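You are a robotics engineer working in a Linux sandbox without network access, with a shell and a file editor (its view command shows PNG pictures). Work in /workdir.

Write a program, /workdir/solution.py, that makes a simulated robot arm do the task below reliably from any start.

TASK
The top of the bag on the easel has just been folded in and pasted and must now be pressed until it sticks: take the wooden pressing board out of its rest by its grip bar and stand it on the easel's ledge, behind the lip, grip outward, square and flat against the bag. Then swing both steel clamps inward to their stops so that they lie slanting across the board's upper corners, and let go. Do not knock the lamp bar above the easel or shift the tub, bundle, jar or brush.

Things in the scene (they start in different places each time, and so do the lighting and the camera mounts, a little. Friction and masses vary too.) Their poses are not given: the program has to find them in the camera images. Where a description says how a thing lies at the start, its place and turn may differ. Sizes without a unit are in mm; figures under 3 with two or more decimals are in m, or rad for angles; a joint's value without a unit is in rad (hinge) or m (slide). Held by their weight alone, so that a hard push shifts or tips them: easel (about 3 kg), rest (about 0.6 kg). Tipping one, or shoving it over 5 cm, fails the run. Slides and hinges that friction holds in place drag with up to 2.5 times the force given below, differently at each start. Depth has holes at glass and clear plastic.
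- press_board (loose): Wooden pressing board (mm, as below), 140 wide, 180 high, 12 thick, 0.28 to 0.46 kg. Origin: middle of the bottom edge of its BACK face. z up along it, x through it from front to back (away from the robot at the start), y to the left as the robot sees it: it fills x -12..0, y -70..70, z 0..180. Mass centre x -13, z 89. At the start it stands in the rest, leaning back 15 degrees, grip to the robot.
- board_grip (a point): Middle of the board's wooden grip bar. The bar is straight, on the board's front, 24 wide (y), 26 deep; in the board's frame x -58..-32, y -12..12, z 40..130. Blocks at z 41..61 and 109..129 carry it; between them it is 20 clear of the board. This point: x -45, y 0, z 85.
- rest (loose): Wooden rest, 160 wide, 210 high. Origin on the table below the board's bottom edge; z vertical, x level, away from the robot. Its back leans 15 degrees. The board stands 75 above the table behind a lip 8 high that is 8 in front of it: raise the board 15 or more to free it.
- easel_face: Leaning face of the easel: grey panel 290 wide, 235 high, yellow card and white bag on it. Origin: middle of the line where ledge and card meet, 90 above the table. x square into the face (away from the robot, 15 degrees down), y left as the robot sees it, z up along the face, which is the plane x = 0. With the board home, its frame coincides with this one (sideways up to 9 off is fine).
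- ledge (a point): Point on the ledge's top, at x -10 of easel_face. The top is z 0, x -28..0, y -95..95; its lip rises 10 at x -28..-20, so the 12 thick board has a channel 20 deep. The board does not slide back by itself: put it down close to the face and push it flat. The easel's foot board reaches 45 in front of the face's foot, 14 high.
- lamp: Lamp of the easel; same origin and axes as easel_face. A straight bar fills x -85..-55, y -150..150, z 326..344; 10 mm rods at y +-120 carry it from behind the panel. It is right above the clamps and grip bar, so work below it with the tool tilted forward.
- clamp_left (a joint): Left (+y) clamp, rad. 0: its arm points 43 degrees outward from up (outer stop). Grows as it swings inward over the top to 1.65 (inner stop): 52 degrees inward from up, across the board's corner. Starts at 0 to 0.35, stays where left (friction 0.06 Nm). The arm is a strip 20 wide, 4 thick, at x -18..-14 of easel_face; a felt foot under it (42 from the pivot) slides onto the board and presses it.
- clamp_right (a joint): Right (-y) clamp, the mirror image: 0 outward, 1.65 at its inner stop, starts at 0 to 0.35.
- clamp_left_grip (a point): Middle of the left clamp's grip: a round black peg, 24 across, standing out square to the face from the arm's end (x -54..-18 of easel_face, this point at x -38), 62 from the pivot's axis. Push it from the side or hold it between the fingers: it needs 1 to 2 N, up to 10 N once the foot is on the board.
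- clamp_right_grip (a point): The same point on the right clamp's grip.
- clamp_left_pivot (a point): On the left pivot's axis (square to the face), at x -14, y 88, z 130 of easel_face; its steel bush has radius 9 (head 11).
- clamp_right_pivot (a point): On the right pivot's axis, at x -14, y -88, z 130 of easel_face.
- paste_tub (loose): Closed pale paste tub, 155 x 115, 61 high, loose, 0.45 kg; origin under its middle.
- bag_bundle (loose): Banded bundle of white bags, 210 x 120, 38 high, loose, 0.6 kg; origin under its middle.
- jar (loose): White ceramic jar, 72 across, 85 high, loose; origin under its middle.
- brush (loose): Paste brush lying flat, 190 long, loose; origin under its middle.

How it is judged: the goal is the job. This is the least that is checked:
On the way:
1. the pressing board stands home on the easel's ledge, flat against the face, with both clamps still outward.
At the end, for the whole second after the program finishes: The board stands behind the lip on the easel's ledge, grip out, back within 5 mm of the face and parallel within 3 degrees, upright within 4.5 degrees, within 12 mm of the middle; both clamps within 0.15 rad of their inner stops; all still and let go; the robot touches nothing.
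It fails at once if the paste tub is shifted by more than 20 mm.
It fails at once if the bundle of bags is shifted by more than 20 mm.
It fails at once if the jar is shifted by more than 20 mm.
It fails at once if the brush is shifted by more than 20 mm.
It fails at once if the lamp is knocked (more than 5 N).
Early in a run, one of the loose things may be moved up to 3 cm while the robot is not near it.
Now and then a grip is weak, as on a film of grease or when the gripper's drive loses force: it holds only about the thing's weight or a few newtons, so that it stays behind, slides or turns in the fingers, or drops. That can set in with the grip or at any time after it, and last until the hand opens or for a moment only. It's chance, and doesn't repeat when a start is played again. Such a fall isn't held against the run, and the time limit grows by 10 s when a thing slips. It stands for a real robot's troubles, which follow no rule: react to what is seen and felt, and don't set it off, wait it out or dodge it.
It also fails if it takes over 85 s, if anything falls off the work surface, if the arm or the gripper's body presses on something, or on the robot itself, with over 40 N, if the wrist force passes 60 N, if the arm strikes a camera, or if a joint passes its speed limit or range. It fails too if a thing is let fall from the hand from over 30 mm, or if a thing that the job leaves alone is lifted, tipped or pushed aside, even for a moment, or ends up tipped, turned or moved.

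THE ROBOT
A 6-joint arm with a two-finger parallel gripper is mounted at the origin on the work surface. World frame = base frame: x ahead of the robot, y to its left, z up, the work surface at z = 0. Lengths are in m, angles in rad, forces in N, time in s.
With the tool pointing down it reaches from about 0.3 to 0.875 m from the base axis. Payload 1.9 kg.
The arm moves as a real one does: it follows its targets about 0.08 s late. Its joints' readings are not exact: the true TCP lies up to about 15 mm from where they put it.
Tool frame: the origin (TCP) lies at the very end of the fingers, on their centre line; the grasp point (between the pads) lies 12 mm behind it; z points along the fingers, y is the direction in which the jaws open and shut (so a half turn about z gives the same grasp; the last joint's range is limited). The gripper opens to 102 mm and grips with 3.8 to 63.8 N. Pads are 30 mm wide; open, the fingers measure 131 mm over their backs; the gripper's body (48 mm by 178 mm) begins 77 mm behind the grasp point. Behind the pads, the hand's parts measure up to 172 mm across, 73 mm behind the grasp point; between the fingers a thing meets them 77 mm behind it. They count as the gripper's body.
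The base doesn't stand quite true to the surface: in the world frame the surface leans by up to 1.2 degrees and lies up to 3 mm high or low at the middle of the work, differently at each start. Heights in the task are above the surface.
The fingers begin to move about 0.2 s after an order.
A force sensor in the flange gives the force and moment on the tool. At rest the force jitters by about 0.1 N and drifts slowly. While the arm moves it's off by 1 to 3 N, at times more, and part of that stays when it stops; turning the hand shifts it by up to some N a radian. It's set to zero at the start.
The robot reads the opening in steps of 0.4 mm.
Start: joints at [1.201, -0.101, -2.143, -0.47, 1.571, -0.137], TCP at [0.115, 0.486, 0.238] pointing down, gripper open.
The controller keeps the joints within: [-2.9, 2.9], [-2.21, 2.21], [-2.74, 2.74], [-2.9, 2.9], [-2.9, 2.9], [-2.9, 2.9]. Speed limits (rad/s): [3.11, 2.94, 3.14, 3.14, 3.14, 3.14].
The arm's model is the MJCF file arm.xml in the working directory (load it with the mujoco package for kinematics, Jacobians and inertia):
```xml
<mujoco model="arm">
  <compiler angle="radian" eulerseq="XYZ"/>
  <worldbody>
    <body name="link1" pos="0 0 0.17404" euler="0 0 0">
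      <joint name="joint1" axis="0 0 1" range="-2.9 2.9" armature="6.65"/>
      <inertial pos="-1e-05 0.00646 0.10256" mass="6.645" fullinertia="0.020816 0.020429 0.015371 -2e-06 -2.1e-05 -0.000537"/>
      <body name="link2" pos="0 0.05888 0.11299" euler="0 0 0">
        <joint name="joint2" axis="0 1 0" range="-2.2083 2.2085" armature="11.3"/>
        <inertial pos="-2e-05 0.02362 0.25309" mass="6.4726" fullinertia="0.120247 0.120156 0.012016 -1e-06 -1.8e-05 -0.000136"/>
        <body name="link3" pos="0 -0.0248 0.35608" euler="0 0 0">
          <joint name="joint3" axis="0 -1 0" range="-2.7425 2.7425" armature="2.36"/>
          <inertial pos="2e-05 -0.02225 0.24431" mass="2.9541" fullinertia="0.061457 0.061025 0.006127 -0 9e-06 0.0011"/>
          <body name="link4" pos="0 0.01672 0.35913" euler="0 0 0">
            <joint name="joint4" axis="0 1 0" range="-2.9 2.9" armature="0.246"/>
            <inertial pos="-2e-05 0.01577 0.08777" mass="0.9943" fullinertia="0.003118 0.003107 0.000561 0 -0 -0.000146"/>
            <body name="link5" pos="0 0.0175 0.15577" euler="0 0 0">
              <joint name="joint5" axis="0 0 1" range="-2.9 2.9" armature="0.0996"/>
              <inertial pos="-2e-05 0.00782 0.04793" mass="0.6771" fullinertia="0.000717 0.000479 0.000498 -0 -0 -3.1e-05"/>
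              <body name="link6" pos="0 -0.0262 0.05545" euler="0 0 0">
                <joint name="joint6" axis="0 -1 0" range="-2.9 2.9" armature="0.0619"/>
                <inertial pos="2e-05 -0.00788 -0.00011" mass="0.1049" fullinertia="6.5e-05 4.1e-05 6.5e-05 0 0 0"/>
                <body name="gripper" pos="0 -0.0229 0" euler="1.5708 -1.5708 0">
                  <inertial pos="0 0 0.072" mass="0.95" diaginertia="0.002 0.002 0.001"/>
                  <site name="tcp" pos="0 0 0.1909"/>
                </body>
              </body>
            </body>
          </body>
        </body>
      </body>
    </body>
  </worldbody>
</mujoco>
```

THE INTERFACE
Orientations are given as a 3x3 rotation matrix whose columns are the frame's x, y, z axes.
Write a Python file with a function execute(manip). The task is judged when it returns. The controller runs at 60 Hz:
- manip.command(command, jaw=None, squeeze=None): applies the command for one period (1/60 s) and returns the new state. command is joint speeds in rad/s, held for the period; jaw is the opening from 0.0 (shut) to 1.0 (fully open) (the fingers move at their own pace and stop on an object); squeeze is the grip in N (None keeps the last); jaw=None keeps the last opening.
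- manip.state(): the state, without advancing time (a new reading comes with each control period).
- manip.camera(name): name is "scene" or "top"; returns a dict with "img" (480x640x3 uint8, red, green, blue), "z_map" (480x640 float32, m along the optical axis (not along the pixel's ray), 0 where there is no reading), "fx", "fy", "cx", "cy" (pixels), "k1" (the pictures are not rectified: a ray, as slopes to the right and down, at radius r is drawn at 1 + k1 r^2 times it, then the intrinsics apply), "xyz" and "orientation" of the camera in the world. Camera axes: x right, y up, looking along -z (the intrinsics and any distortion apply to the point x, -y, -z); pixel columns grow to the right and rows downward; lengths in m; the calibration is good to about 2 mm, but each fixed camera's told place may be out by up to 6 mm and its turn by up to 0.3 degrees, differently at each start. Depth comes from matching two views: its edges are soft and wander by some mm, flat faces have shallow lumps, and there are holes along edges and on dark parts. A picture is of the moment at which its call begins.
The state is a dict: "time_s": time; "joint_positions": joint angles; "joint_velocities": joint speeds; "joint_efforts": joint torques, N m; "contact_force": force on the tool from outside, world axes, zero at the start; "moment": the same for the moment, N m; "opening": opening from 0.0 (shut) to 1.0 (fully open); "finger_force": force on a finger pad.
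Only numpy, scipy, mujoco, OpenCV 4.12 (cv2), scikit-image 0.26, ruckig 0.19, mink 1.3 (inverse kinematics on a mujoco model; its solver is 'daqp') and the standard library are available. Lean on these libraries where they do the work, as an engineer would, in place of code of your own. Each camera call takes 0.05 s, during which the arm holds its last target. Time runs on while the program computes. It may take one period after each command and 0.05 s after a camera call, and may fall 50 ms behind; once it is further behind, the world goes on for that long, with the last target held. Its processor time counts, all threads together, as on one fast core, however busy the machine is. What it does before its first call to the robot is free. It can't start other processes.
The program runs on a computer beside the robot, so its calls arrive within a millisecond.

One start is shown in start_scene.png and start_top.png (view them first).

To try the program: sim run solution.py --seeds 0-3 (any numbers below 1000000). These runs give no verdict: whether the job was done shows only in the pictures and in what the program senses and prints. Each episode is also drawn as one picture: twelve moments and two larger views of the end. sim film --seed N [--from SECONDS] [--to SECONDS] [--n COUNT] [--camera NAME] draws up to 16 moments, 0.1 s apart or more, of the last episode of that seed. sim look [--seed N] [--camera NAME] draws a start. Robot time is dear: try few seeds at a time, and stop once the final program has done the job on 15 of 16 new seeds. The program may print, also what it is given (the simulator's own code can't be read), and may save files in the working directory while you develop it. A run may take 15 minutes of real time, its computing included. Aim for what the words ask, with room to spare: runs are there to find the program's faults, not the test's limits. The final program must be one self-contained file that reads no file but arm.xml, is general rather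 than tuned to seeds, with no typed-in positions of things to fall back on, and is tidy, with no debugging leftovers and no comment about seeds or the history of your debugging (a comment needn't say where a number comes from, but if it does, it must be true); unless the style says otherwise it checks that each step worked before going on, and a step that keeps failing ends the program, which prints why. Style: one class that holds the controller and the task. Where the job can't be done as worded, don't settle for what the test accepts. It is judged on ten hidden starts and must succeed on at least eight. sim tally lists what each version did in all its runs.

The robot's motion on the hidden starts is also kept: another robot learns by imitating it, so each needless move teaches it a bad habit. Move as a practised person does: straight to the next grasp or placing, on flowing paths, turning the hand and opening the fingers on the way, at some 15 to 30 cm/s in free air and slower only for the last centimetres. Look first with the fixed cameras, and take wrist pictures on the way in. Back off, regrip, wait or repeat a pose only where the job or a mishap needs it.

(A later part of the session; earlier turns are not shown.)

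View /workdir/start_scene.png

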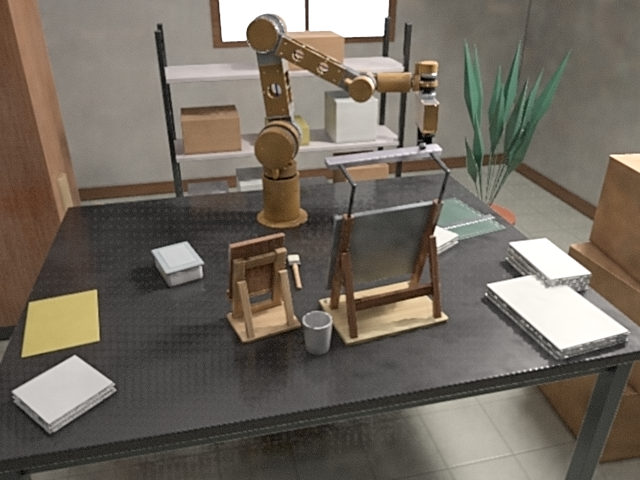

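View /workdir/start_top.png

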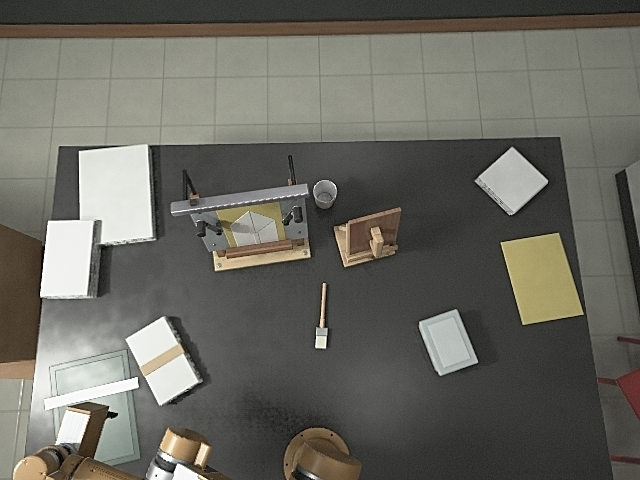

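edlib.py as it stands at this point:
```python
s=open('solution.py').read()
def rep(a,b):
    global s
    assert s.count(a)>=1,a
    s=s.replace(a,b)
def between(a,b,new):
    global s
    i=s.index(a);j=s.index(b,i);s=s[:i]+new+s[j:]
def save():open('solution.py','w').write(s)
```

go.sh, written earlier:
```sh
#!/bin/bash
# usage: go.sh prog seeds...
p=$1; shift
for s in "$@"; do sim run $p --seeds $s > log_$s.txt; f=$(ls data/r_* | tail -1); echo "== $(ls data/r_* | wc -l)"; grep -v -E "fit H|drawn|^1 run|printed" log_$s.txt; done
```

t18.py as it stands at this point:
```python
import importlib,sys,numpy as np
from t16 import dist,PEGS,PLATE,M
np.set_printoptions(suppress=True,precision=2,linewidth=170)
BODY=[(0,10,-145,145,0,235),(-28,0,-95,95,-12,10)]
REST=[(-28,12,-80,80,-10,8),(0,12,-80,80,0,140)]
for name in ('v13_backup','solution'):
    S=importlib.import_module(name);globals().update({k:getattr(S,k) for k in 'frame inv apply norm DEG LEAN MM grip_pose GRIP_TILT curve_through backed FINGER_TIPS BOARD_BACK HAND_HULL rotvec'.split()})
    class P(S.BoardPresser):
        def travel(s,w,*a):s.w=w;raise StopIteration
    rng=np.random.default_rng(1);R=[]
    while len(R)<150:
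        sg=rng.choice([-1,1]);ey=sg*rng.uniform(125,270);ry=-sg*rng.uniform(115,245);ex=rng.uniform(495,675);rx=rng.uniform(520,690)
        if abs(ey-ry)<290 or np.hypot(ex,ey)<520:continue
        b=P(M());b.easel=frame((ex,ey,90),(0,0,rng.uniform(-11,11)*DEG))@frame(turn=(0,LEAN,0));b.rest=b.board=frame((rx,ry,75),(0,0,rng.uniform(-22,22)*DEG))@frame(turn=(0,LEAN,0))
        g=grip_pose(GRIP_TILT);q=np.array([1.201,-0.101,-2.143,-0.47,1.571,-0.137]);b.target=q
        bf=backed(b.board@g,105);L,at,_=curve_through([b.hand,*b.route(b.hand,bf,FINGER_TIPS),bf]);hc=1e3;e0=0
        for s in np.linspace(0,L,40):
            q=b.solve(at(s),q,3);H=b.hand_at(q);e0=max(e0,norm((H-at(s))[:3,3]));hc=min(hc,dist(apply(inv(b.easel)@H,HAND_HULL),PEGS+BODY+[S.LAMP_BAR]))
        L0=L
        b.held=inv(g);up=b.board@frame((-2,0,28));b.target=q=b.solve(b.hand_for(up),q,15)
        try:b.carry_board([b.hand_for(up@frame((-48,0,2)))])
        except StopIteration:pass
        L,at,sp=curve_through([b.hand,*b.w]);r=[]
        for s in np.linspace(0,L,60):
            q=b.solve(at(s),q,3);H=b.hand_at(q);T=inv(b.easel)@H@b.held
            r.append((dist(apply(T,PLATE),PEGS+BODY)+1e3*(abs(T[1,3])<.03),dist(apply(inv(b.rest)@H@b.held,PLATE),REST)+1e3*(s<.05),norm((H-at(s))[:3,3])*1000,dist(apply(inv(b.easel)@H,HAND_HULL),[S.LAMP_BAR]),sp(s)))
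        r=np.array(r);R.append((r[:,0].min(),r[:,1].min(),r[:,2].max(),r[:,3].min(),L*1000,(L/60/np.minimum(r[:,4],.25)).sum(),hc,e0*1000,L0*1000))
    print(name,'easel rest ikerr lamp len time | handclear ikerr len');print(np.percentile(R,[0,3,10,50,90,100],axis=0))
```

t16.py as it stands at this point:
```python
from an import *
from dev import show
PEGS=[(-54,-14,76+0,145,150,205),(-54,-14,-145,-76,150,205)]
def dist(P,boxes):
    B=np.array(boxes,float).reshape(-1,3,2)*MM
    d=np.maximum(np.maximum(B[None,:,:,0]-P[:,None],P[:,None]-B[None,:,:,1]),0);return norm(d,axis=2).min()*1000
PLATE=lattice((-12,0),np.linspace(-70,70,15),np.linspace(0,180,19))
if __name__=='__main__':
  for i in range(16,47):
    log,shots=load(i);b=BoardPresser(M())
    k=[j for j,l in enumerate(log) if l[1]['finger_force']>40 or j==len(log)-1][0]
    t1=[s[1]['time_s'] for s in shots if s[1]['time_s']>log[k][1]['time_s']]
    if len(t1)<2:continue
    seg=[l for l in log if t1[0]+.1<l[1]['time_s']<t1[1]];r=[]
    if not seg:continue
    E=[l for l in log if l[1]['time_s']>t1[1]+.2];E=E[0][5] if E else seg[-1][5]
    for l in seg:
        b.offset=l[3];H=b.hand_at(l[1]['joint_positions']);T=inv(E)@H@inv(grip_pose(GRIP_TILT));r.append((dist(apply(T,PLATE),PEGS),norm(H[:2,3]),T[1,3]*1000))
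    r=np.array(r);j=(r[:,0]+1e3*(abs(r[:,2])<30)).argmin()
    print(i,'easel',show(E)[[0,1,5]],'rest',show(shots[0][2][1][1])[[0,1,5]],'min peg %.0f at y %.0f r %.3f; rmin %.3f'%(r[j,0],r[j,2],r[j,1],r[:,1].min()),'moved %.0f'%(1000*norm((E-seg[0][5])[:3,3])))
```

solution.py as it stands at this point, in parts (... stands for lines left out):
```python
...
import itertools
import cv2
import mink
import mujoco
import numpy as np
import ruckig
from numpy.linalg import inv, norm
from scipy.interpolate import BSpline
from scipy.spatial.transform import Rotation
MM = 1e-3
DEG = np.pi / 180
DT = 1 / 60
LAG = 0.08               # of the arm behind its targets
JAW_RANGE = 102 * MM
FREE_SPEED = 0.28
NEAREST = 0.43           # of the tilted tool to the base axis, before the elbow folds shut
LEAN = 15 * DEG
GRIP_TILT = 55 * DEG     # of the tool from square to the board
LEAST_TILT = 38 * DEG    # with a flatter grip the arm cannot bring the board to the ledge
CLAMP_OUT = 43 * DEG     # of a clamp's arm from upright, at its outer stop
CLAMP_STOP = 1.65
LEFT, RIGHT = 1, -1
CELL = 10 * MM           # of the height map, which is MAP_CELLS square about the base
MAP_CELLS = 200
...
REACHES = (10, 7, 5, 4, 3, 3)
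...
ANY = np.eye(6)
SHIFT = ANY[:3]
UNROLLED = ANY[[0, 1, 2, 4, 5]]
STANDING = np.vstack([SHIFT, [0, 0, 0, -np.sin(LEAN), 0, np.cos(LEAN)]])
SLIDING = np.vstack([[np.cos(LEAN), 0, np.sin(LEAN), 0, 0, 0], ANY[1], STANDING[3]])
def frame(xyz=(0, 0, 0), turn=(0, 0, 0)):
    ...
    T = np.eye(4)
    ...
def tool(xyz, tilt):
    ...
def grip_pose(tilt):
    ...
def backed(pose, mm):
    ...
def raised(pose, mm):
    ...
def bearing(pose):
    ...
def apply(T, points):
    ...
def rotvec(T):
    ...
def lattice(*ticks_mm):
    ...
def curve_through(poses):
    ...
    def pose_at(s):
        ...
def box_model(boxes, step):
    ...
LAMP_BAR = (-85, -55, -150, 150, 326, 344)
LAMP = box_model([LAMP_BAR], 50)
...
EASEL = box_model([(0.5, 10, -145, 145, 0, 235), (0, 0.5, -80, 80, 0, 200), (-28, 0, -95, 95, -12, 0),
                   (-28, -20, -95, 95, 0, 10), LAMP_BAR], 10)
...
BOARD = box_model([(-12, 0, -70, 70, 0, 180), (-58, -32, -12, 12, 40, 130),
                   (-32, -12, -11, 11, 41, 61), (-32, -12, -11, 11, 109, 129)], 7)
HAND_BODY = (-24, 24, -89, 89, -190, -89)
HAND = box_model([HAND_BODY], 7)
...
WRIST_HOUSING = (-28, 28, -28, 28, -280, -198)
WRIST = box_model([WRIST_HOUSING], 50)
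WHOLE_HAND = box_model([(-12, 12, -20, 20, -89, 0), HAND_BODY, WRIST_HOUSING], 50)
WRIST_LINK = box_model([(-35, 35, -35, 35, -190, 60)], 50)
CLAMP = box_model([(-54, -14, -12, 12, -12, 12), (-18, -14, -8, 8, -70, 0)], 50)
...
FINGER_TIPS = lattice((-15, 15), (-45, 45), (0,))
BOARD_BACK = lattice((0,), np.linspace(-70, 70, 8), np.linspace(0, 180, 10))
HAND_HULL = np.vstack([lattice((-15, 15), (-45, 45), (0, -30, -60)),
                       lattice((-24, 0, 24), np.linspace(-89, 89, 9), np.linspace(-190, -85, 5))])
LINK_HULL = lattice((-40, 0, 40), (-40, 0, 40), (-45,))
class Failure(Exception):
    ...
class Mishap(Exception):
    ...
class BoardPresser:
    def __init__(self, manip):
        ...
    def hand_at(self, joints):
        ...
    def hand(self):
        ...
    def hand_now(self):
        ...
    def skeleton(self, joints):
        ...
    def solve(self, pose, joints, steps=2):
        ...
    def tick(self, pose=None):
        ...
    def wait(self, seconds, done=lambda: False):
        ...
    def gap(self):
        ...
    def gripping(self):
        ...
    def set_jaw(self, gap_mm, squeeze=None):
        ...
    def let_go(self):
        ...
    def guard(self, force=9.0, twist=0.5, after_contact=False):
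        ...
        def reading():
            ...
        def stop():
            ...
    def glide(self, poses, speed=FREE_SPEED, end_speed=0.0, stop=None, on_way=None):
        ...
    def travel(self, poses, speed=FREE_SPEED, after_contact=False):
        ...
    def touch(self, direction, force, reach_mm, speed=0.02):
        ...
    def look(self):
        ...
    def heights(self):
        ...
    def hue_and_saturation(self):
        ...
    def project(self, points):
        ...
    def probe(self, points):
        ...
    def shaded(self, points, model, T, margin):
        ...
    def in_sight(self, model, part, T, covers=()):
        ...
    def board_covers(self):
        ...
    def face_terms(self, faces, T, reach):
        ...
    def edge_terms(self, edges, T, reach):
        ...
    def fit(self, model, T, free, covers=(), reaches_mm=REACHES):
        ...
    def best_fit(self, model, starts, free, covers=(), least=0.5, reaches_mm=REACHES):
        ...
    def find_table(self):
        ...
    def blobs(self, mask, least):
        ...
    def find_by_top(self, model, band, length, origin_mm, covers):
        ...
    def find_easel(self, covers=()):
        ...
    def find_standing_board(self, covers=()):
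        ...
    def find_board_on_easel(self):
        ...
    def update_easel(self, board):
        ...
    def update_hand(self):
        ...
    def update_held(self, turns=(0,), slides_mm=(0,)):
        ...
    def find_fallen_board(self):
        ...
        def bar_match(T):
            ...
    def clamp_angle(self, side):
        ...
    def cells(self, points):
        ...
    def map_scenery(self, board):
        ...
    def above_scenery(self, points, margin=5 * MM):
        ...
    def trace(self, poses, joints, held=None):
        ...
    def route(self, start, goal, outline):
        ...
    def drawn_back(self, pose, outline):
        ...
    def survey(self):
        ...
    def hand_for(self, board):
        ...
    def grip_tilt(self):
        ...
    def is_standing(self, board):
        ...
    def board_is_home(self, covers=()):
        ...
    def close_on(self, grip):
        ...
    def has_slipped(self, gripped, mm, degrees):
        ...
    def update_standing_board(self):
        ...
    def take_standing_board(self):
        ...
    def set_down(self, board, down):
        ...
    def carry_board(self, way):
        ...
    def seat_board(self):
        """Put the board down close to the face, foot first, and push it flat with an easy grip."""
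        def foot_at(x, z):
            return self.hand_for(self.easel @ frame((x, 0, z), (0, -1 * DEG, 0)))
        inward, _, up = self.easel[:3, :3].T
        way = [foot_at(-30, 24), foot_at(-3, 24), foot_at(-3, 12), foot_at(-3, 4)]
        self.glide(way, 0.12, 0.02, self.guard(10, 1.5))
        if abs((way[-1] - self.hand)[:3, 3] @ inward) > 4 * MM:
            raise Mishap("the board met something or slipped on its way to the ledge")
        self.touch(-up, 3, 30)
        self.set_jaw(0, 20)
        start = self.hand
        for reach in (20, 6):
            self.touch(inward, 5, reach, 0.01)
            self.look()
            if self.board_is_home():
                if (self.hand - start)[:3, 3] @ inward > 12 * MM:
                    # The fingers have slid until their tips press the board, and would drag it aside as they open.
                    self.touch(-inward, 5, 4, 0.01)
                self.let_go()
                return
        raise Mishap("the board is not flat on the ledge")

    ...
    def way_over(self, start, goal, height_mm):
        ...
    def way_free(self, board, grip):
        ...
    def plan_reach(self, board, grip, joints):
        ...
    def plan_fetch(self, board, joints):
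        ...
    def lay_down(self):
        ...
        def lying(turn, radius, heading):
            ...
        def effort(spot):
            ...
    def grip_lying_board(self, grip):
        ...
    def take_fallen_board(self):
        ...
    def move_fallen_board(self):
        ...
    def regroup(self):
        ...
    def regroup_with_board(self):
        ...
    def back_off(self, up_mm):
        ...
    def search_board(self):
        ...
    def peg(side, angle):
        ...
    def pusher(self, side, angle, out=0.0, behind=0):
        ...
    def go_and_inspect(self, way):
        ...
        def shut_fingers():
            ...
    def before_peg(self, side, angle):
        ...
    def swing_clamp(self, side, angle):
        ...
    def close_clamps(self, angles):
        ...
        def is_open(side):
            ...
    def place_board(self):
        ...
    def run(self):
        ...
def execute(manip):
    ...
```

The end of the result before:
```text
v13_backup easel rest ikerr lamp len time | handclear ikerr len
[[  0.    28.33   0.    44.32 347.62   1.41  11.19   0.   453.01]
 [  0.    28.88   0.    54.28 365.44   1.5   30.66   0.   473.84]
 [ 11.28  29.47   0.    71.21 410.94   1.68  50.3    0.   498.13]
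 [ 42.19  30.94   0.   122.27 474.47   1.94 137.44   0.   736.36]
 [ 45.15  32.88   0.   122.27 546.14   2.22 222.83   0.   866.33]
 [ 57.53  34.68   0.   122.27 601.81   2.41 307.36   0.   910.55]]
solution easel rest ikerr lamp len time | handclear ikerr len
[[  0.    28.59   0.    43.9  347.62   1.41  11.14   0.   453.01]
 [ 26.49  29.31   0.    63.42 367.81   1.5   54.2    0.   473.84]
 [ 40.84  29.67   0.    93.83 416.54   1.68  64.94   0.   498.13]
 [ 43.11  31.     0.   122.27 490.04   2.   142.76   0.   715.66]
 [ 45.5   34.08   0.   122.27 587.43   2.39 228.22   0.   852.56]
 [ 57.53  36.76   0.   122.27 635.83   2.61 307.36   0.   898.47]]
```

```bash
cd /workdir && sed -i "s/for name in ('v13_backup','solution')/for name in ('solution',)/; s/        r=np.array(r);R.append/        r=np.array(r)\n        if r[:,0].min()<32 or hc<40:print(np.round([ex,ey,rotvec(b.easel)[2]\/DEG,rx,ry,rotvec(b.rest)[2]\/DEG,r[:,0].min(),r[:,0].argmin(),hc,r[:,3].min()]))\n        R.append/; s/len(R)<150/len(R)<300/" t18.py && python t18.py
```

```text
[ 496. -193.    5.  630.  151.   15.   25.   33.   70.   56.]
[ 571. -148.    7.  600.  151.    6.   19.   22.   61.   73.]
[ 508.  156.   -9.  533. -138.  -18.    0.   25.   30.   51.]
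[ 513. -198.    8.  609.  120.   -3.   27.   26.   81.   74.]
[ 497. -256.    9.  576.  118.   13.   21.   32.  109.   77.]
[ 496.  233.   -5.  594. -241.  -17.   30.   36.   74.   97.]
[ 519.  174.    2.  657. -120.  -12.   27.   28.   11.   44.]
[ 537.  127.   -7.  683. -198.   -8.   26.   30.   32.   52.]
[ 520.  181.   -4.  570. -118.   -3.   18.   23.   54.   73.]
[ 503. -157.   10.  669.  234.    5.   24.   37.  139.   94.]
[ 537.  168.   -4.  686. -150.  -17.   28.   30.   17.   43.]
solution easel rest ikerr lamp len time | handclear ikerr len
[[  0.    27.51   0.    42.76 332.74   1.35  11.14   0.   453.01]
 [ 28.42  29.     0.    66.2  362.99   1.46  47.28   0.   473.26]
 [ 41.38  29.62   0.    89.94 407.09   1.65  63.93   0.   502.22]
 [ 43.49  31.17   0.   122.27 482.17   1.95 142.25   0.   720.64]
 [ 45.75  33.75   0.   122.27 577.44   2.36 226.6    0.   846.95]
 [ 57.53  36.76   0.   122.27 656.41   2.7  307.36   0.   937.52]]
```

```bash
cd /workdir && ./go.sh dev.py 302 | grep -E "==|seed|Trying|False|DONE|FAIL|peaks|qmin|touch"; sed -i 's/range(16,47)/range(47,48)/' t16.py; python t16.py; awk 'length>120' solution.py
```

```text
== 48
seed 302: ran (21.11 s, 0.06 s of it while the program computed)
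  peaks (forces smoothed over 0.04 s; joint_speed as a share of its limit): {'wrist_N': 20.84, 'joint_speed': 0.56}
    8.82 touch True went 6.7 [-2.5 -1.4 -0.6] ff 60.0
    10.05 touch True went 11.4 [10.  -2.5  2.3] ff 20.1
    14.77 touch True went 8.4 [-32.5  58.7 171.2] ff 4.4
    18.95 touch True went 3.1 [-33.4 -62.5 176.2] ff 2.9
    19.75 DONE
    qmin [-0.95, -0.64, -2.67, -2.05, 1.37, -0.86] qmax [1.2, 0.4, -2.14, -0.47, 2.21, -0.01]
47 easel [ 506.7 -181.9    1.6] rest [579.3 219.6  15.1] min peg 42 at y 31 r 0.422; rmin 0.357 moved 1
```

```bash
cd /workdir && cat log_302.txt | head -40; python an.py 47 7.2 10.5 4
```

```text
seed 302: ran (21.11 s, 0.06 s of it while the program computed)
  peaks (forces smoothed over 0.04 s; joint_speed as a share of its limit): {'wrist_N': 20.84, 'joint_speed': 0.56}
  printed:
    0.05  fit E 1 [ 525.1 -159.8   85.5   -0.1   14.2    1.6] from first [-0.2  0.7  1.7  0.1 -0.  -0.3]
    0.05  fit B 1 [579.3 219.6  70.7  -1.9  14.1  15.1] from first [-1.2  1.4 -1.1  0.4  0.  -1.5]
    2.35 glide True gap 59.8 ff 0.0
    2.40  fit H True [ 5.3 -0.4  3.5]
    2.40  fit B 1 [579.  219.5  71.5  -1.9  14.1  15.1] from first [-2.   2.6 -0.6  0.1  0.  -0.4]
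    3.45 glide True gap 59.8 ff 0.0
    4.37 glide True gap 23.7 ff 60.0
    4.42  fit B 2 [580.4 220.2 100.9  -2.1  15.7  15.8] from first [-4.5  0.4 -2.2 -0.   1.9  0.8]
    4.42  fit E 1 [ 505.9 -181.6   85.2   -0.    14.2    1.3] from first [-0.8  2.   1.6  0.1 -0.  -0.5]
    7.18 glide True gap 23.7 ff 60.0
    7.23  fit H True [ 7.2 -2.7  3.7]
    7.23  fit B 1 [ 442.1 -185.   118.7    0.2   16.6    1.7] from first [-4.4 -0.6 -4.4 -0.   2.   0.4]
    7.23  fit E 1 [ 506.7 -181.9   85.    -0.1   14.2    1.6] from first [-0.8  0.8  1.4  0.1  0.  -0.5]
    8.38 glide True gap 23.7 ff 60.0
    8.82 touch True went 6.7 [-2.5 -1.4 -0.6] ff 60.0
    10.05 touch True went 11.4 [10.  -2.5  2.3] ff 20.1
    10.10  fit B 3 [ 515.9 -182.4   84.6   -0.1   14.2    1.8] from first [ 2.1  4.5  0.   0.  -0.   0. ]
    12.15 glide True gap 0.4 ff 0.0
    12.20  fit H True [ 5.4 -0.9  2.6]
    12.20  fit B 3 [ 516.3 -182.    85.    -0.    14.2    1.4] from first [ 0.5  4.7  0.  -0.   0.   0. ]
    12.20  clamps [0.19, 0.34]
    14.25 glide True gap 0.4 ff 0.3
    14.77 touch True went 8.4 [-32.5  58.7 171.2] ff 4.4
    16.77 glide True gap 0.4 ff 0.0
    16.82  fit H True [ 6.4 -1.3  7.9]
    16.82  fit B 3 [ 516.1 -182.1   85.2   -0.1   14.2    1.6] from first [-0.2  6.5  0.  -0.   0.  -0. ]
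    16.82  clamps [1.72, 0.33]
    18.70 glide True gap 0.4 ff 0.4
    18.95 touch True went 3.1 [-33.4 -62.5 176.2] ff 2.9
    19.70 glide True gap 0.4 ff 0.0
    19.75  fit H True [ 6.2 -1.4  3.7]
    19.75  fit B 3 [ 515.7 -182.7   85.5   -0.1   14.2    2. ] from first [-1.5  6.8 -0.   0.   0.  -0. ]
    19.75  clamps [1.68, 1.66]
    19.75 DONE
    qmin [-0.95, -0.64, -2.67, -2.05, 1.37, -0.86] qmax [1.2, 0.4, -2.14, -0.47, 2.21, -0.01]
seed 302 drawn, picture: /workdir/pics/film_93_302.png
1 run
7.28 glide422 [-103.4   -1.5  102.1] [ 0.5 -0.1  0.2] F [1.7 0.7 2.7] M [ 5. 59.  5.] 23.7 60.0
7.35 glide422 [-103.2   -1.8  103.7] [ 1.9  0.3 -1.5] F [2.2 1.3 3. ] M [ 5. 63.  5.] 23.7 60.0
7.42 glide422 [-102.    -2.1  105.3] [ 4.9  0.9 -3. ] F [2.  2.2 4.1] M [ 4. 66.  5.] 23.7 60.0
7.48 glide422 [-98.2  -2.4 106.7] [ 8.   1.5 -4.4] F [2.3 1.7 5. ] M [ 5. 63.  4.] 23.7 60.0
7.55 glide422 [-91.7  -2.1 106.8] [ 9.4  1.7 -4.4] F [2.  1.9 3.9] M [ 3. 64.  3.] 23.7 60.0
7.62 glide422 [-83.8  -1.3 105.6] [ 9.5  1.3 -3.2] F [1.1 1.9 2.9] M [ 3. 64.  4.] 23.7 60.0
7.68 glide422 [-75.6  -0.4 104.1] [ 9.3  0.8 -1.6] F [1.2 1.9 3.6] M [ 5. 65.  5.] 23.7 60.0
7.75 glide422 [-67.5   0.3 103.3] [ 9.2  0.4 -0.8] F [1.9 1.5 3.2] M [ 5. 66.  5.] 23.7 60.0
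7.82 glide422 [-59.4   0.8 103.2] [ 8.5 -0.  -0.8] F [1.2 1.2 3.9] M [ 6. 62.  6.] 23.7 60.0
7.88 glide422 [-51.9   0.9 102.8] [ 6.1 -0.2 -1.3] F [1.2 3.1 3.3] M [ 3. 59.  3.] 23.7 60.0
7.95 glide422 [-46.    1.2 102.1] [ 2.6 -0.4 -1.6] F [-0.1  0.3  3.3] M [ 2. 55.  3.] 23.7 60.0
8.02 glide422 [-43.    1.3 100.6] [ 0.8 -0.6 -0.9] F [0.4 1.6 4.5] M [ 5. 59.  6.] 23.7 60.0
8.08 glide422 [-42.    1.1  99.8] [ 0.9 -0.4 -1.9] F [0.4 1.7 4.4] M [ 5. 66.  5.] 23.7 60.0
8.15 glide422 [-41.3   0.5 100. ] [ 0.3  0.2 -5.7] F [2.  0.7 3.6] M [ 6. 67.  5.] 23.7 60.0
8.22 glide422 [-40.8  -0.3  98.4] [-0.2  1.  -8.8] F [9.6 1.7 0.2] M [  6. 239.   5.] 23.7 60.0
8.28 glide422 [-40.8  -0.2  93.5] [-0.1  0.9 -8. ] F [8.3 0.5 1.9] M [  3. 221.   4.] 23.7 60.0
8.35 glide422 [-40.9   0.1  87.8] [-0.   0.6 -4.6] F [3.9 1.7 2.7] M [  2. 166.   1.] 23.7 60.0
8.42 touch491 [-40.9   0.5  83.8] [-0.1  0.2 -1.9] F [4.1 0.8 3.1] M [  2. 147.  -6.] 23.7 60.0
8.48 touch491 [-40.8   0.4  82.2] [-0.1  0.3 -1.7] F [5.8 1.6 2.3] M [  9. 176.  -2.] 23.7 60.0
8.55 touch491 [-40.8   0.2  81.7] [-0.1  0.5 -2.5] F [7.4 1.4 1.9] M [ 16. 210.   1.] 23.7 60.0
8.62 touch491 [-40.9   0.   80.9] [-0.1  0.7 -3.1] F [8.4 1.  1.5] M [  9. 220.  -1.] 23.7 60.0
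8.68 touch491 [-40.9  -0.   79.8] [-0.1  0.7 -3.3] F [8.1 1.7 1.7] M [  7. 222.   2.] 23.7 60.0
8.75 touch491 [-40.9  -0.1  78.5] [-0.   0.8 -3.3] F [8.1 1.8 2.2] M [  6. 219.   1.] 23.7 60.0
8.82 touch491 [-40.7  -0.3  77.8] [-0.2  1.  -2. ] F [14.8  0.9 -5. ] M [ 66. 260.  16.] 23.7 60.0
8.88 touch517 [-40.2   0.   77.9] [-0.1  0.7 -2.1] F [ 5.3  2.1 -1.8] M [35. 86.  4.] 24.1 20.0
8.95 touch517 [-40.1  -0.1  77.9] [ 0.5  0.8 -2.1] F [ 5.   0.  -1.1] M [ 58. 101.  19.] 24.1 20.0
9.02 touch517 [-39.6  -0.1  78.1] [ 0.7  0.8 -2.3] F [ 5.3  1.  -1.4] M [48. 94. 12.] 24.1 20.0
9.08 touch517 [-38.9  -0.3  78.2] [ 0.6  1.  -2.5] F [ 6.9  1.6 -5. ] M [40. 74. -1.] 24.1 20.0
9.15 touch517 [-38.2  -0.5  78.2] [ 0.5  1.3 -2.5] F [15.4  1.1 -8.7] M [ 67. 152.  16.] 24.1 20.1
9.22 touch517 [-37.4  -0.6  78.4] [ 0.5  1.3 -2.6] F [14.5  1.5 -8. ] M [ 59. 137.  11.] 24.1 20.1
9.28 touch517 [-36.8  -0.7  78.6] [ 0.5  1.4 -2.8] F [13.9  1.7 -7.5] M [ 56. 121.   5.] 24.1 20.1
9.35 touch517 [-36.1  -0.8  78.7] [ 0.5  1.5 -2.9] F [15.1  1.5 -8.4] M [ 59. 134.  10.] 24.1 20.1
9.42 touch517 [-35.4  -0.8  78.8] [ 0.4  1.6 -3. ] F [15.1  1.8 -9.3] M [ 57. 135.   4.] 24.1 20.1
9.48 touch517 [-34.7  -0.9  79. ] [ 0.4  1.6 -3.2] F [14.6  1.8 -9.9] M [ 59. 133.   8.] 24.1 20.1
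9.55 touch517 [-34.   -1.   79.1] [ 0.4  1.7 -3.4] F [14.7  1.5 -9.6] M [ 55. 132.   4.] 24.1 20.1
9.62 touch517 [-33.3  -1.   79.3] [ 0.3  1.7 -3.5] F [12.7  2.4 -9.2] M [ 47. 104.  -3.] 24.1 20.1
9.68 touch517 [-32.6  -1.   79.4] [ 0.3  1.7 -3.7] F [ 15.5   1.9 -11.4] M [ 57. 124.   6.] 24.1 20.2
9.75 touch517 [-31.9  -1.1  79.6] [ 0.3  1.8 -3.8] F [ 14.5   1.8 -10.5] M [ 55. 118.   4.] 24.1 20.1
9.82 touch517 [-31.2  -1.1  79.8] [ 0.2  1.8 -4. ] F [ 16.    1.7 -11.8] M [ 56. 120.   8.] 24.1 20.1
9.88 touch517 [-30.4  -1.1  80. ] [ 0.2  1.9 -4.2] F [ 16.5   1.4 -12.8] M [ 59. 122.  12.] 24.1 20.2
9.95 touch517 [-29.7  -1.2  80.1] [ 0.1  1.9 -4.4] F [ 16.8   1.3 -13.1] M [ 57. 113.   9.] 24.1 20.1
10.02 touch517 [-29.   -1.2  80.3] [ 0.1  1.9 -4.5] F [ 17.9   1.3 -14. ] M [ 56. 116.  12.] 24.1 20.1
10.13  [-35.2  -4.   78.6] [-1.2  2.  -4.7] F [ 15.4   1.9 -13.4] M [47. 84.  9.] 24.1 20.2
10.20  [-35.2  -4.   78.6] [-1.2  2.  -4.7] F [ 14.6   2.3 -12.5] M [42. 76.  7.] 24.1 20.2
10.27  [-35.2  -4.   78.6] [-1.2  2.  -4.7] F [ 14.4   2.4 -12.4] M [42. 77.  5.] 24.1 20.2
10.33  [-35.4  -3.7  77.7] [-1.1  1.7 -3.8] F [2.3 2.3 1. ] M [ 2. 31.  3.] 27.6 0.0
10.40 glide607 [-35.7  -3.2  76.6] [-0.8  1.2 -2.6] F [2.1 1.6 0.7] M [ 4. 32.  4.] 42.5 0.0
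10.47 glide607 [-35.8  -2.9  76.1] [-1.2  0.9 -1.4] F [1.9 0.6 0.2] M [ 3. 29.  2.] 55.6 0.0
```

```bash
cd /workdir && python - <<'E'
from edlib import *
rep("""        self.set_jaw(0, 20)
        start = self.hand
""","""        self.set_jaw(0, 20)
        self.wait(0.1)    # for the touchdown's load to let up
        start = self.hand
""")
save()
E
./go.sh dev.py 302 | grep -E "==|seed|Trying|False|DONE|FAIL|peaks|touch|fit B 3"; sim run solution.py --seeds 400-407 | grep -v -E "printed|drawn"
```

```text
== 49
seed 302: ran (20.37 s, 0.06 s of it while the program computed)
  peaks (forces smoothed over 0.04 s; joint_speed as a share of its limit): {'wrist_N': 13.62, 'joint_speed': 0.58}
    8.82 touch True went 6.7 [-2.5 -1.4 -0.6] ff 60.0
    9.23 touch True went 2.2 [-0.  -1.5 -0.3] ff 20.1
    9.28  fit B 3 [ 505.9 -182.    85.4   -0.1   14.2    1.5] from first [-1.5  5.1  0.  -0.   0.   0. ]
    11.40  fit B 3 [ 505.5 -181.6   85.3   -0.    14.2    1.2] from first [-1.1  5.4 -0.  -0.   0.  -0. ]
    13.95 touch True went 8.1 [-32.5  58.9 171.5] ff 4.7
    16.00  fit B 3 [ 507.2 -181.8   84.9   -0.1   14.2    1.5] from first [ 0.4  6.1 -0.   0.  -0.  -0. ]
    18.22 touch True went 4.1 [-33.4 -62.3 176.5] ff 4.1
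    19.02  fit B 3 [ 505.3 -185.2   85.3   -0.    14.2    1.3] from first [-1.3  2.7 -0.   0.   0.  -0. ]
    19.02 DONE
seed 400: ran (20.05 s)
  peaks (forces smoothed over 0.04 s; joint_speed as a share of its limit): {'wrist_N': 19.53, 'joint_speed': 0.42}
    Done: the board is home and both clamps are at their stops.
seed 401: ran (20.73 s)
  peaks (forces smoothed over 0.04 s; joint_speed as a share of its limit): {'wrist_N': 11.1, 'joint_speed': 0.36}
    Done: the board is home and both clamps are at their stops.
seed 402: ran (19.98 s)
  peaks (forces smoothed over 0.04 s; joint_speed as a share of its limit): {'wrist_N': 10.49, 'joint_speed': 0.46}
    Done: the board is home and both clamps are at their stops.
seed 403: ran (21.97 s)
  peaks (forces smoothed over 0.04 s; joint_speed as a share of its limit): {'wrist_N': 15.97, 'joint_speed': 0.5}
    Gripping again: the grip was weak.
    Done: the board is home and both clamps are at their stops.
seed 404: ran (21.0 s)
  peaks (forces smoothed over 0.04 s; joint_speed as a share of its limit): {'wrist_N': 11.06, 'joint_speed': 0.37}
    Done: the board is home and both clamps are at their stops.
seed 405: ran (21.05 s)
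  peaks (forces smoothed over 0.04 s; joint_speed as a share of its limit): {'wrist_N': 14.2, 'joint_speed': 0.48}
    Done: the board is home and both clamps are at their stops.
seed 406: ran (19.57 s)
  peaks (forces smoothed over 0.04 s; joint_speed as a share of its limit): {'wrist_N': 12.78, 'joint_speed': 0.37}
    Done: the board is home and both clamps are at their stops.
seed 407: ran (20.55 s)
  peaks (forces smoothed over 0.04 s; joint_speed as a share of its limit): {'wrist_N': 10.13, 'joint_speed': 0.4}
    Done: the board is home and both clamps are at their stops.
8 run
```

```bash
cd /workdir && sim run solution.py --seeds 408-415 | grep -v -E "printed|drawn"; sim tally | tail -6; python -c "
import cv2,glob
print(cv2.imread(glob.glob('pics/film_*_400.png')[0]).shape)"
```

```text
seed 408: ran (21.37 s)
  peaks (forces smoothed over 0.04 s; joint_speed as a share of its limit): {'wrist_N': 10.69, 'joint_speed': 0.44}
    Done: the board is home and both clamps are at their stops.
seed 409: ran (21.45 s)
  peaks (forces smoothed over 0.04 s; joint_speed as a share of its limit): {'wrist_N': 11.3, 'joint_speed': 0.45}
    Done: the board is home and both clamps are at their stops.
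seed 410: ran (20.88 s)
  peaks (forces smoothed over 0.04 s; joint_speed as a share of its limit): {'wrist_N': 13.76, 'joint_speed': 0.4}
    Done: the board is home and both clamps are at their stops.
seed 411: ran (20.43 s)
  peaks (forces smoothed over 0.04 s; joint_speed as a share of its limit): {'wrist_N': 15.57, 'joint_speed': 0.51}
    Done: the board is home and both clamps are at their stops.
seed 412: ran (20.38 s)
  peaks (forces smoothed over 0.04 s; joint_speed as a share of its limit): {'wrist_N': 14.14, 'joint_speed': 0.47}
    Done: the board is home and both clamps are at their stops.
seed 413: ran (19.87 s)
  peaks (forces smoothed over 0.04 s; joint_speed as a share of its limit): {'wrist_N': 10.31, 'joint_speed': 0.38}
    Done: the board is home and both clamps are at their stops.
seed 414: ran (20.45 s)
  peaks (forces smoothed over 0.04 s; joint_speed as a share of its limit): {'wrist_N': 11.65, 'joint_speed': 0.5}
    Done: the board is home and both clamps are at their stops.
seed 415: ran (21.03 s)
  peaks (forces smoothed over 0.04 s; joint_speed as a share of its limit): {'wrist_N': 14.05, 'joint_speed': 0.36}
    Done: the board is home and both clamps are at their stops.
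8 run
version 9, solution.py: 8 runs, on seeds 100-107; peak wrist force 21 N, highest fall 0 mm, largest shift of a thing to be left alone 1 mm
version 10, dev.py: 7 runs, on seeds 106-107,208,302-303; peak wrist force 21 N, highest fall 0 mm, largest shift of a thing to be left alone 4 mm
version 11, inj2.py: 4 runs, on seeds 106,208; peak wrist force 18 N, highest fall 0 mm, largest shift of a thing to be left alone 9 mm
version 12, solution.py: 16 runs, on seeds 200-215; peak wrist force 61 N, highest fall 0 mm, largest shift of a thing to be left alone 1 mm
version 13, solution.py: 8 runs, on seeds 300-307; peak wrist force 17 N, highest fall 0 mm, largest shift of a thing to be left alone 1 mm
version 14, solution.py as it stands: 16 runs, on seeds 400-415; peak wrist force 20 N, highest fall 0 mm, largest shift of a thing to be left alone 1 mm
(1125, 1200, 3)
```

```bash
cd /workdir && python -c "
import cv2,glob,numpy as np
t=[]
for s in range(400,416):
    a=cv2.imread(sorted(glob.glob('pics/film_*_%d.png'%s))[-1])[675:,600:]
    c=cv2.resize(a[70:270,150:450],None,fx=1.6,fy=1.6,interpolation=cv2.INTER_CUBIC);cv2.putText(c,str(s),(5,25),0,.8,(0,255,255),2);t.append(c)
cv2.imwrite('pics/z.png',np.vstack([np.hstack(t[i:i+4]) for i in range(0,16,4)]))"; python -m pyflakes solution.py 2>&1 | head; grep -n -i -E "seed|debug|print" solution.py
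```

View /workdir/pics/z.png

```text
717:            print("Gripping again: the grip was weak.")
1014:                print(f"Trying again: {mishap}.")
1026:        print("Done: the board is home and both clamps are at their stops.")
1028:        print(f"Stopped: {why}.")
```

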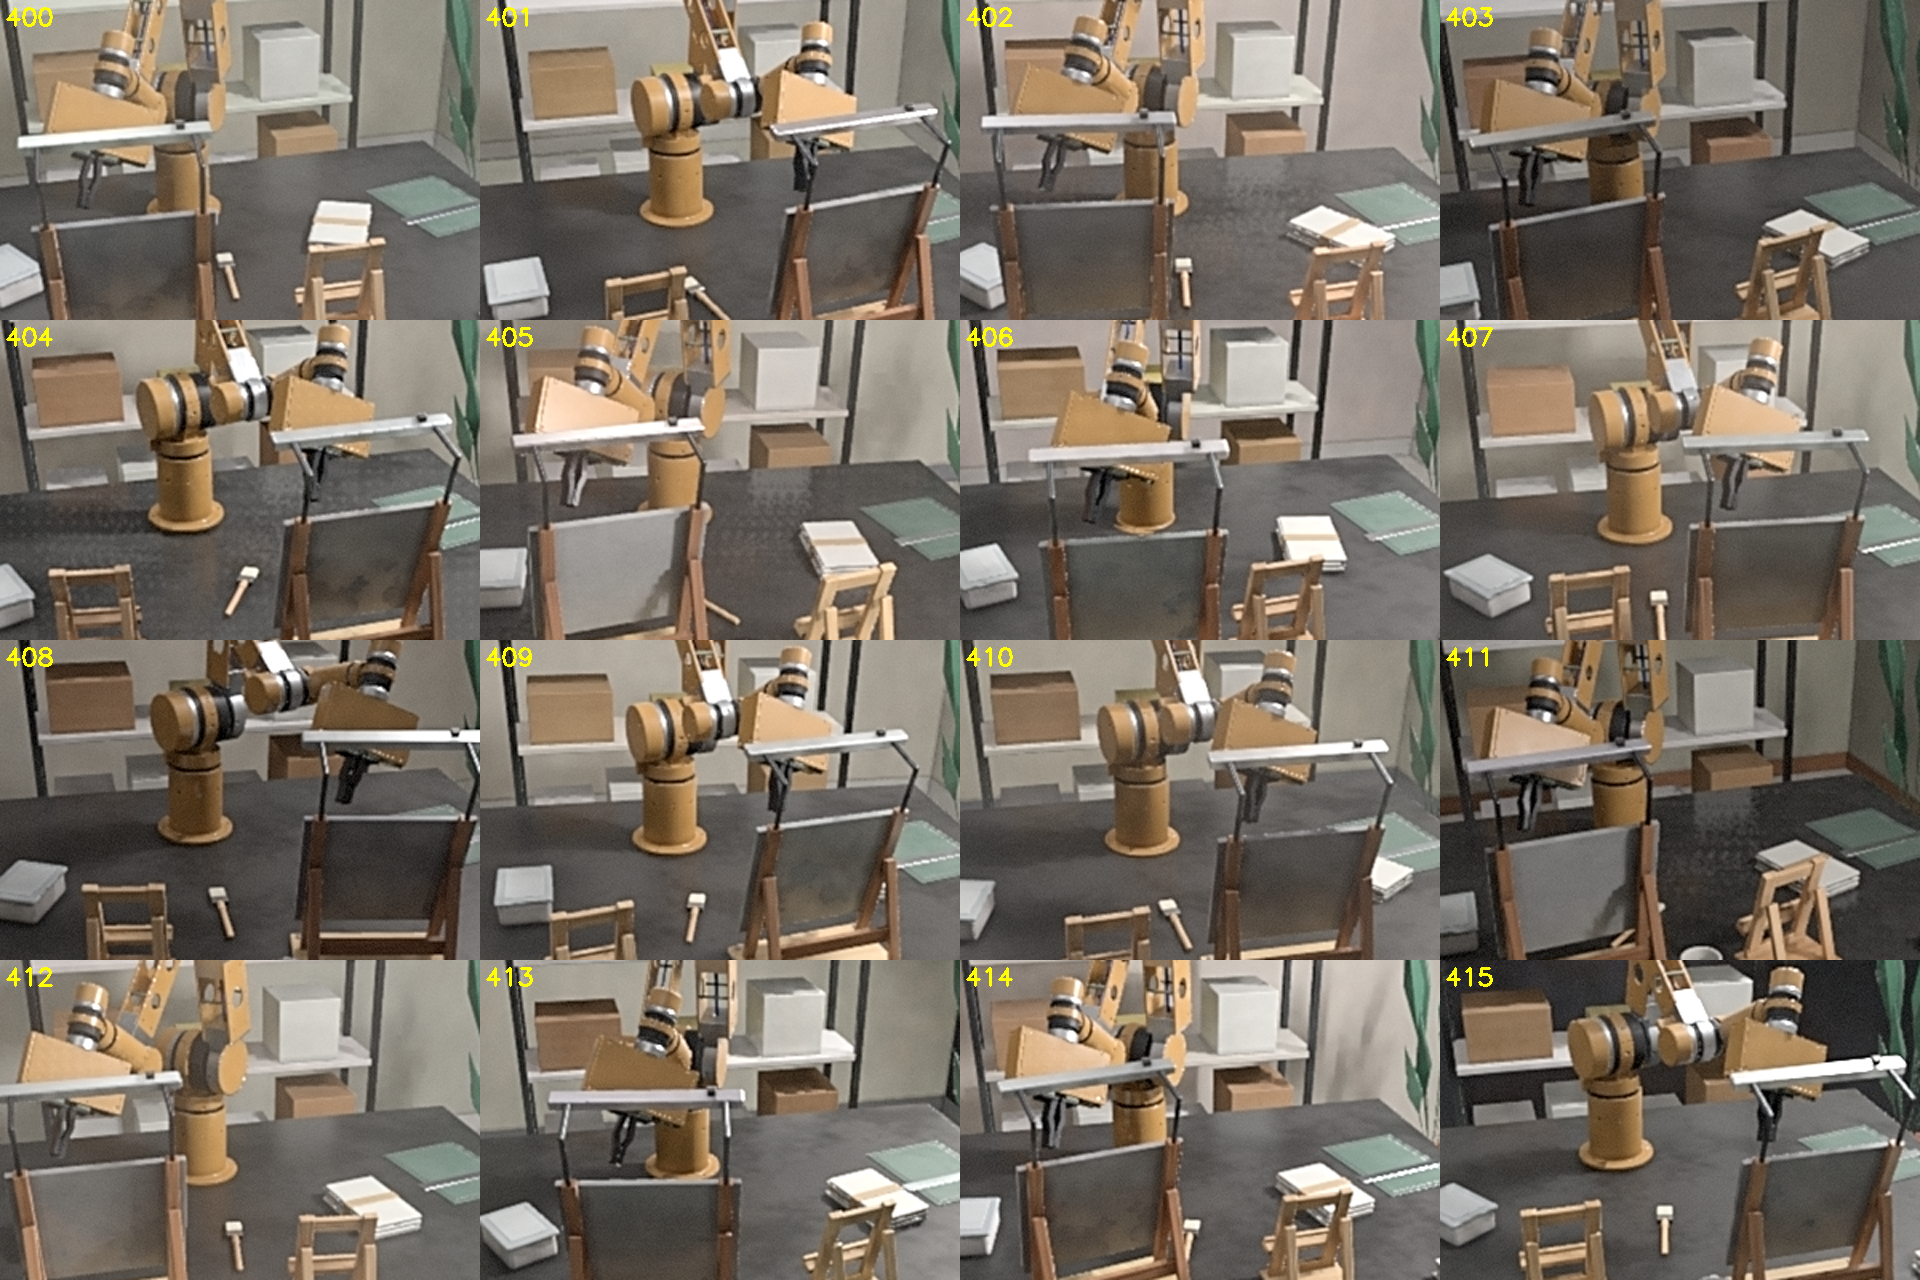

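```bash
cd /workdir && python -c "
import cv2,glob,numpy as np
t=[]
for s in range(400,416):
    a=cv2.imread(sorted(glob.glob('pics/film_*_%d.png'%s))[-1])[675:,:600]
    c=cv2.resize(a[120:320,150:450],None,fx=1.6,fy=1.6,interpolation=cv2.INTER_CUBIC);cv2.putText(c,str(s),(5,25),0,.8,(0,255,255),2);t.append(c)
cv2.imwrite('pics/z.png',np.vstack([np.hstack(t[i:i+4]) for i in range(0,16,4)]))"
```

View /workdir/pics/z.png

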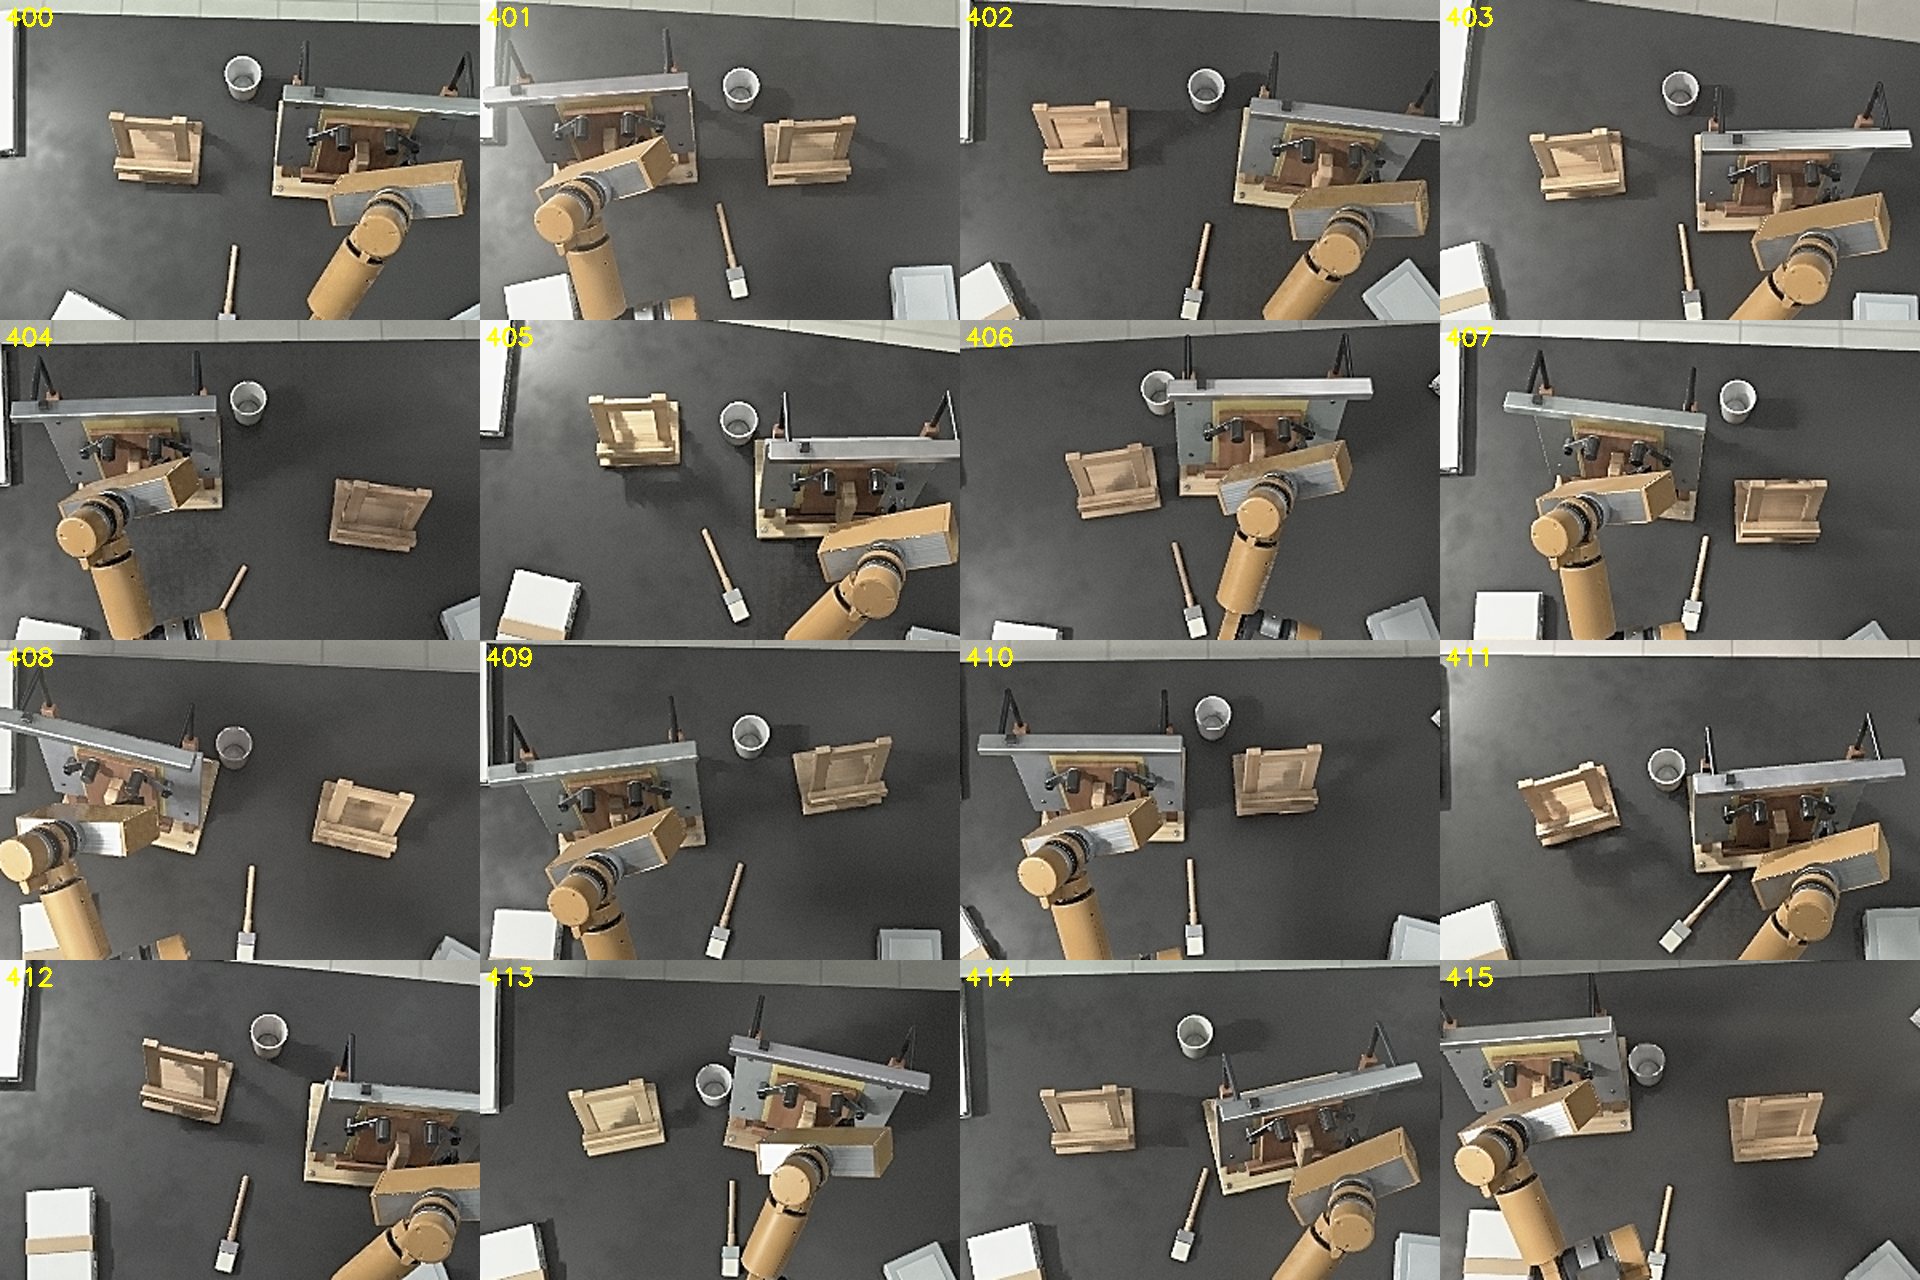

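```bash
cd /workdir && mkdir -p /tmp/scratch && mv data dev.py inj*.py inj.json t[0-9]*.py v*.py util.py an.py ed*.py probe.py cap.py k.py go.sh log_*.txt __pycache__ /tmp/scratch/ 2>/dev/null; ls; python -B -c "import solution; print(solution.execute)"; sim tally | tail -1
```

```text
arm.xml
pics
solution.py
start_scene.png
start_top.png
<function execute at 0x7f5e4bb65260>
version 14, solution.py as it stands: 16 runs, on seeds 400-415; peak wrist force 20 N, highest fall 0 mm, largest shift of a thing to be left alone 1 mm
```

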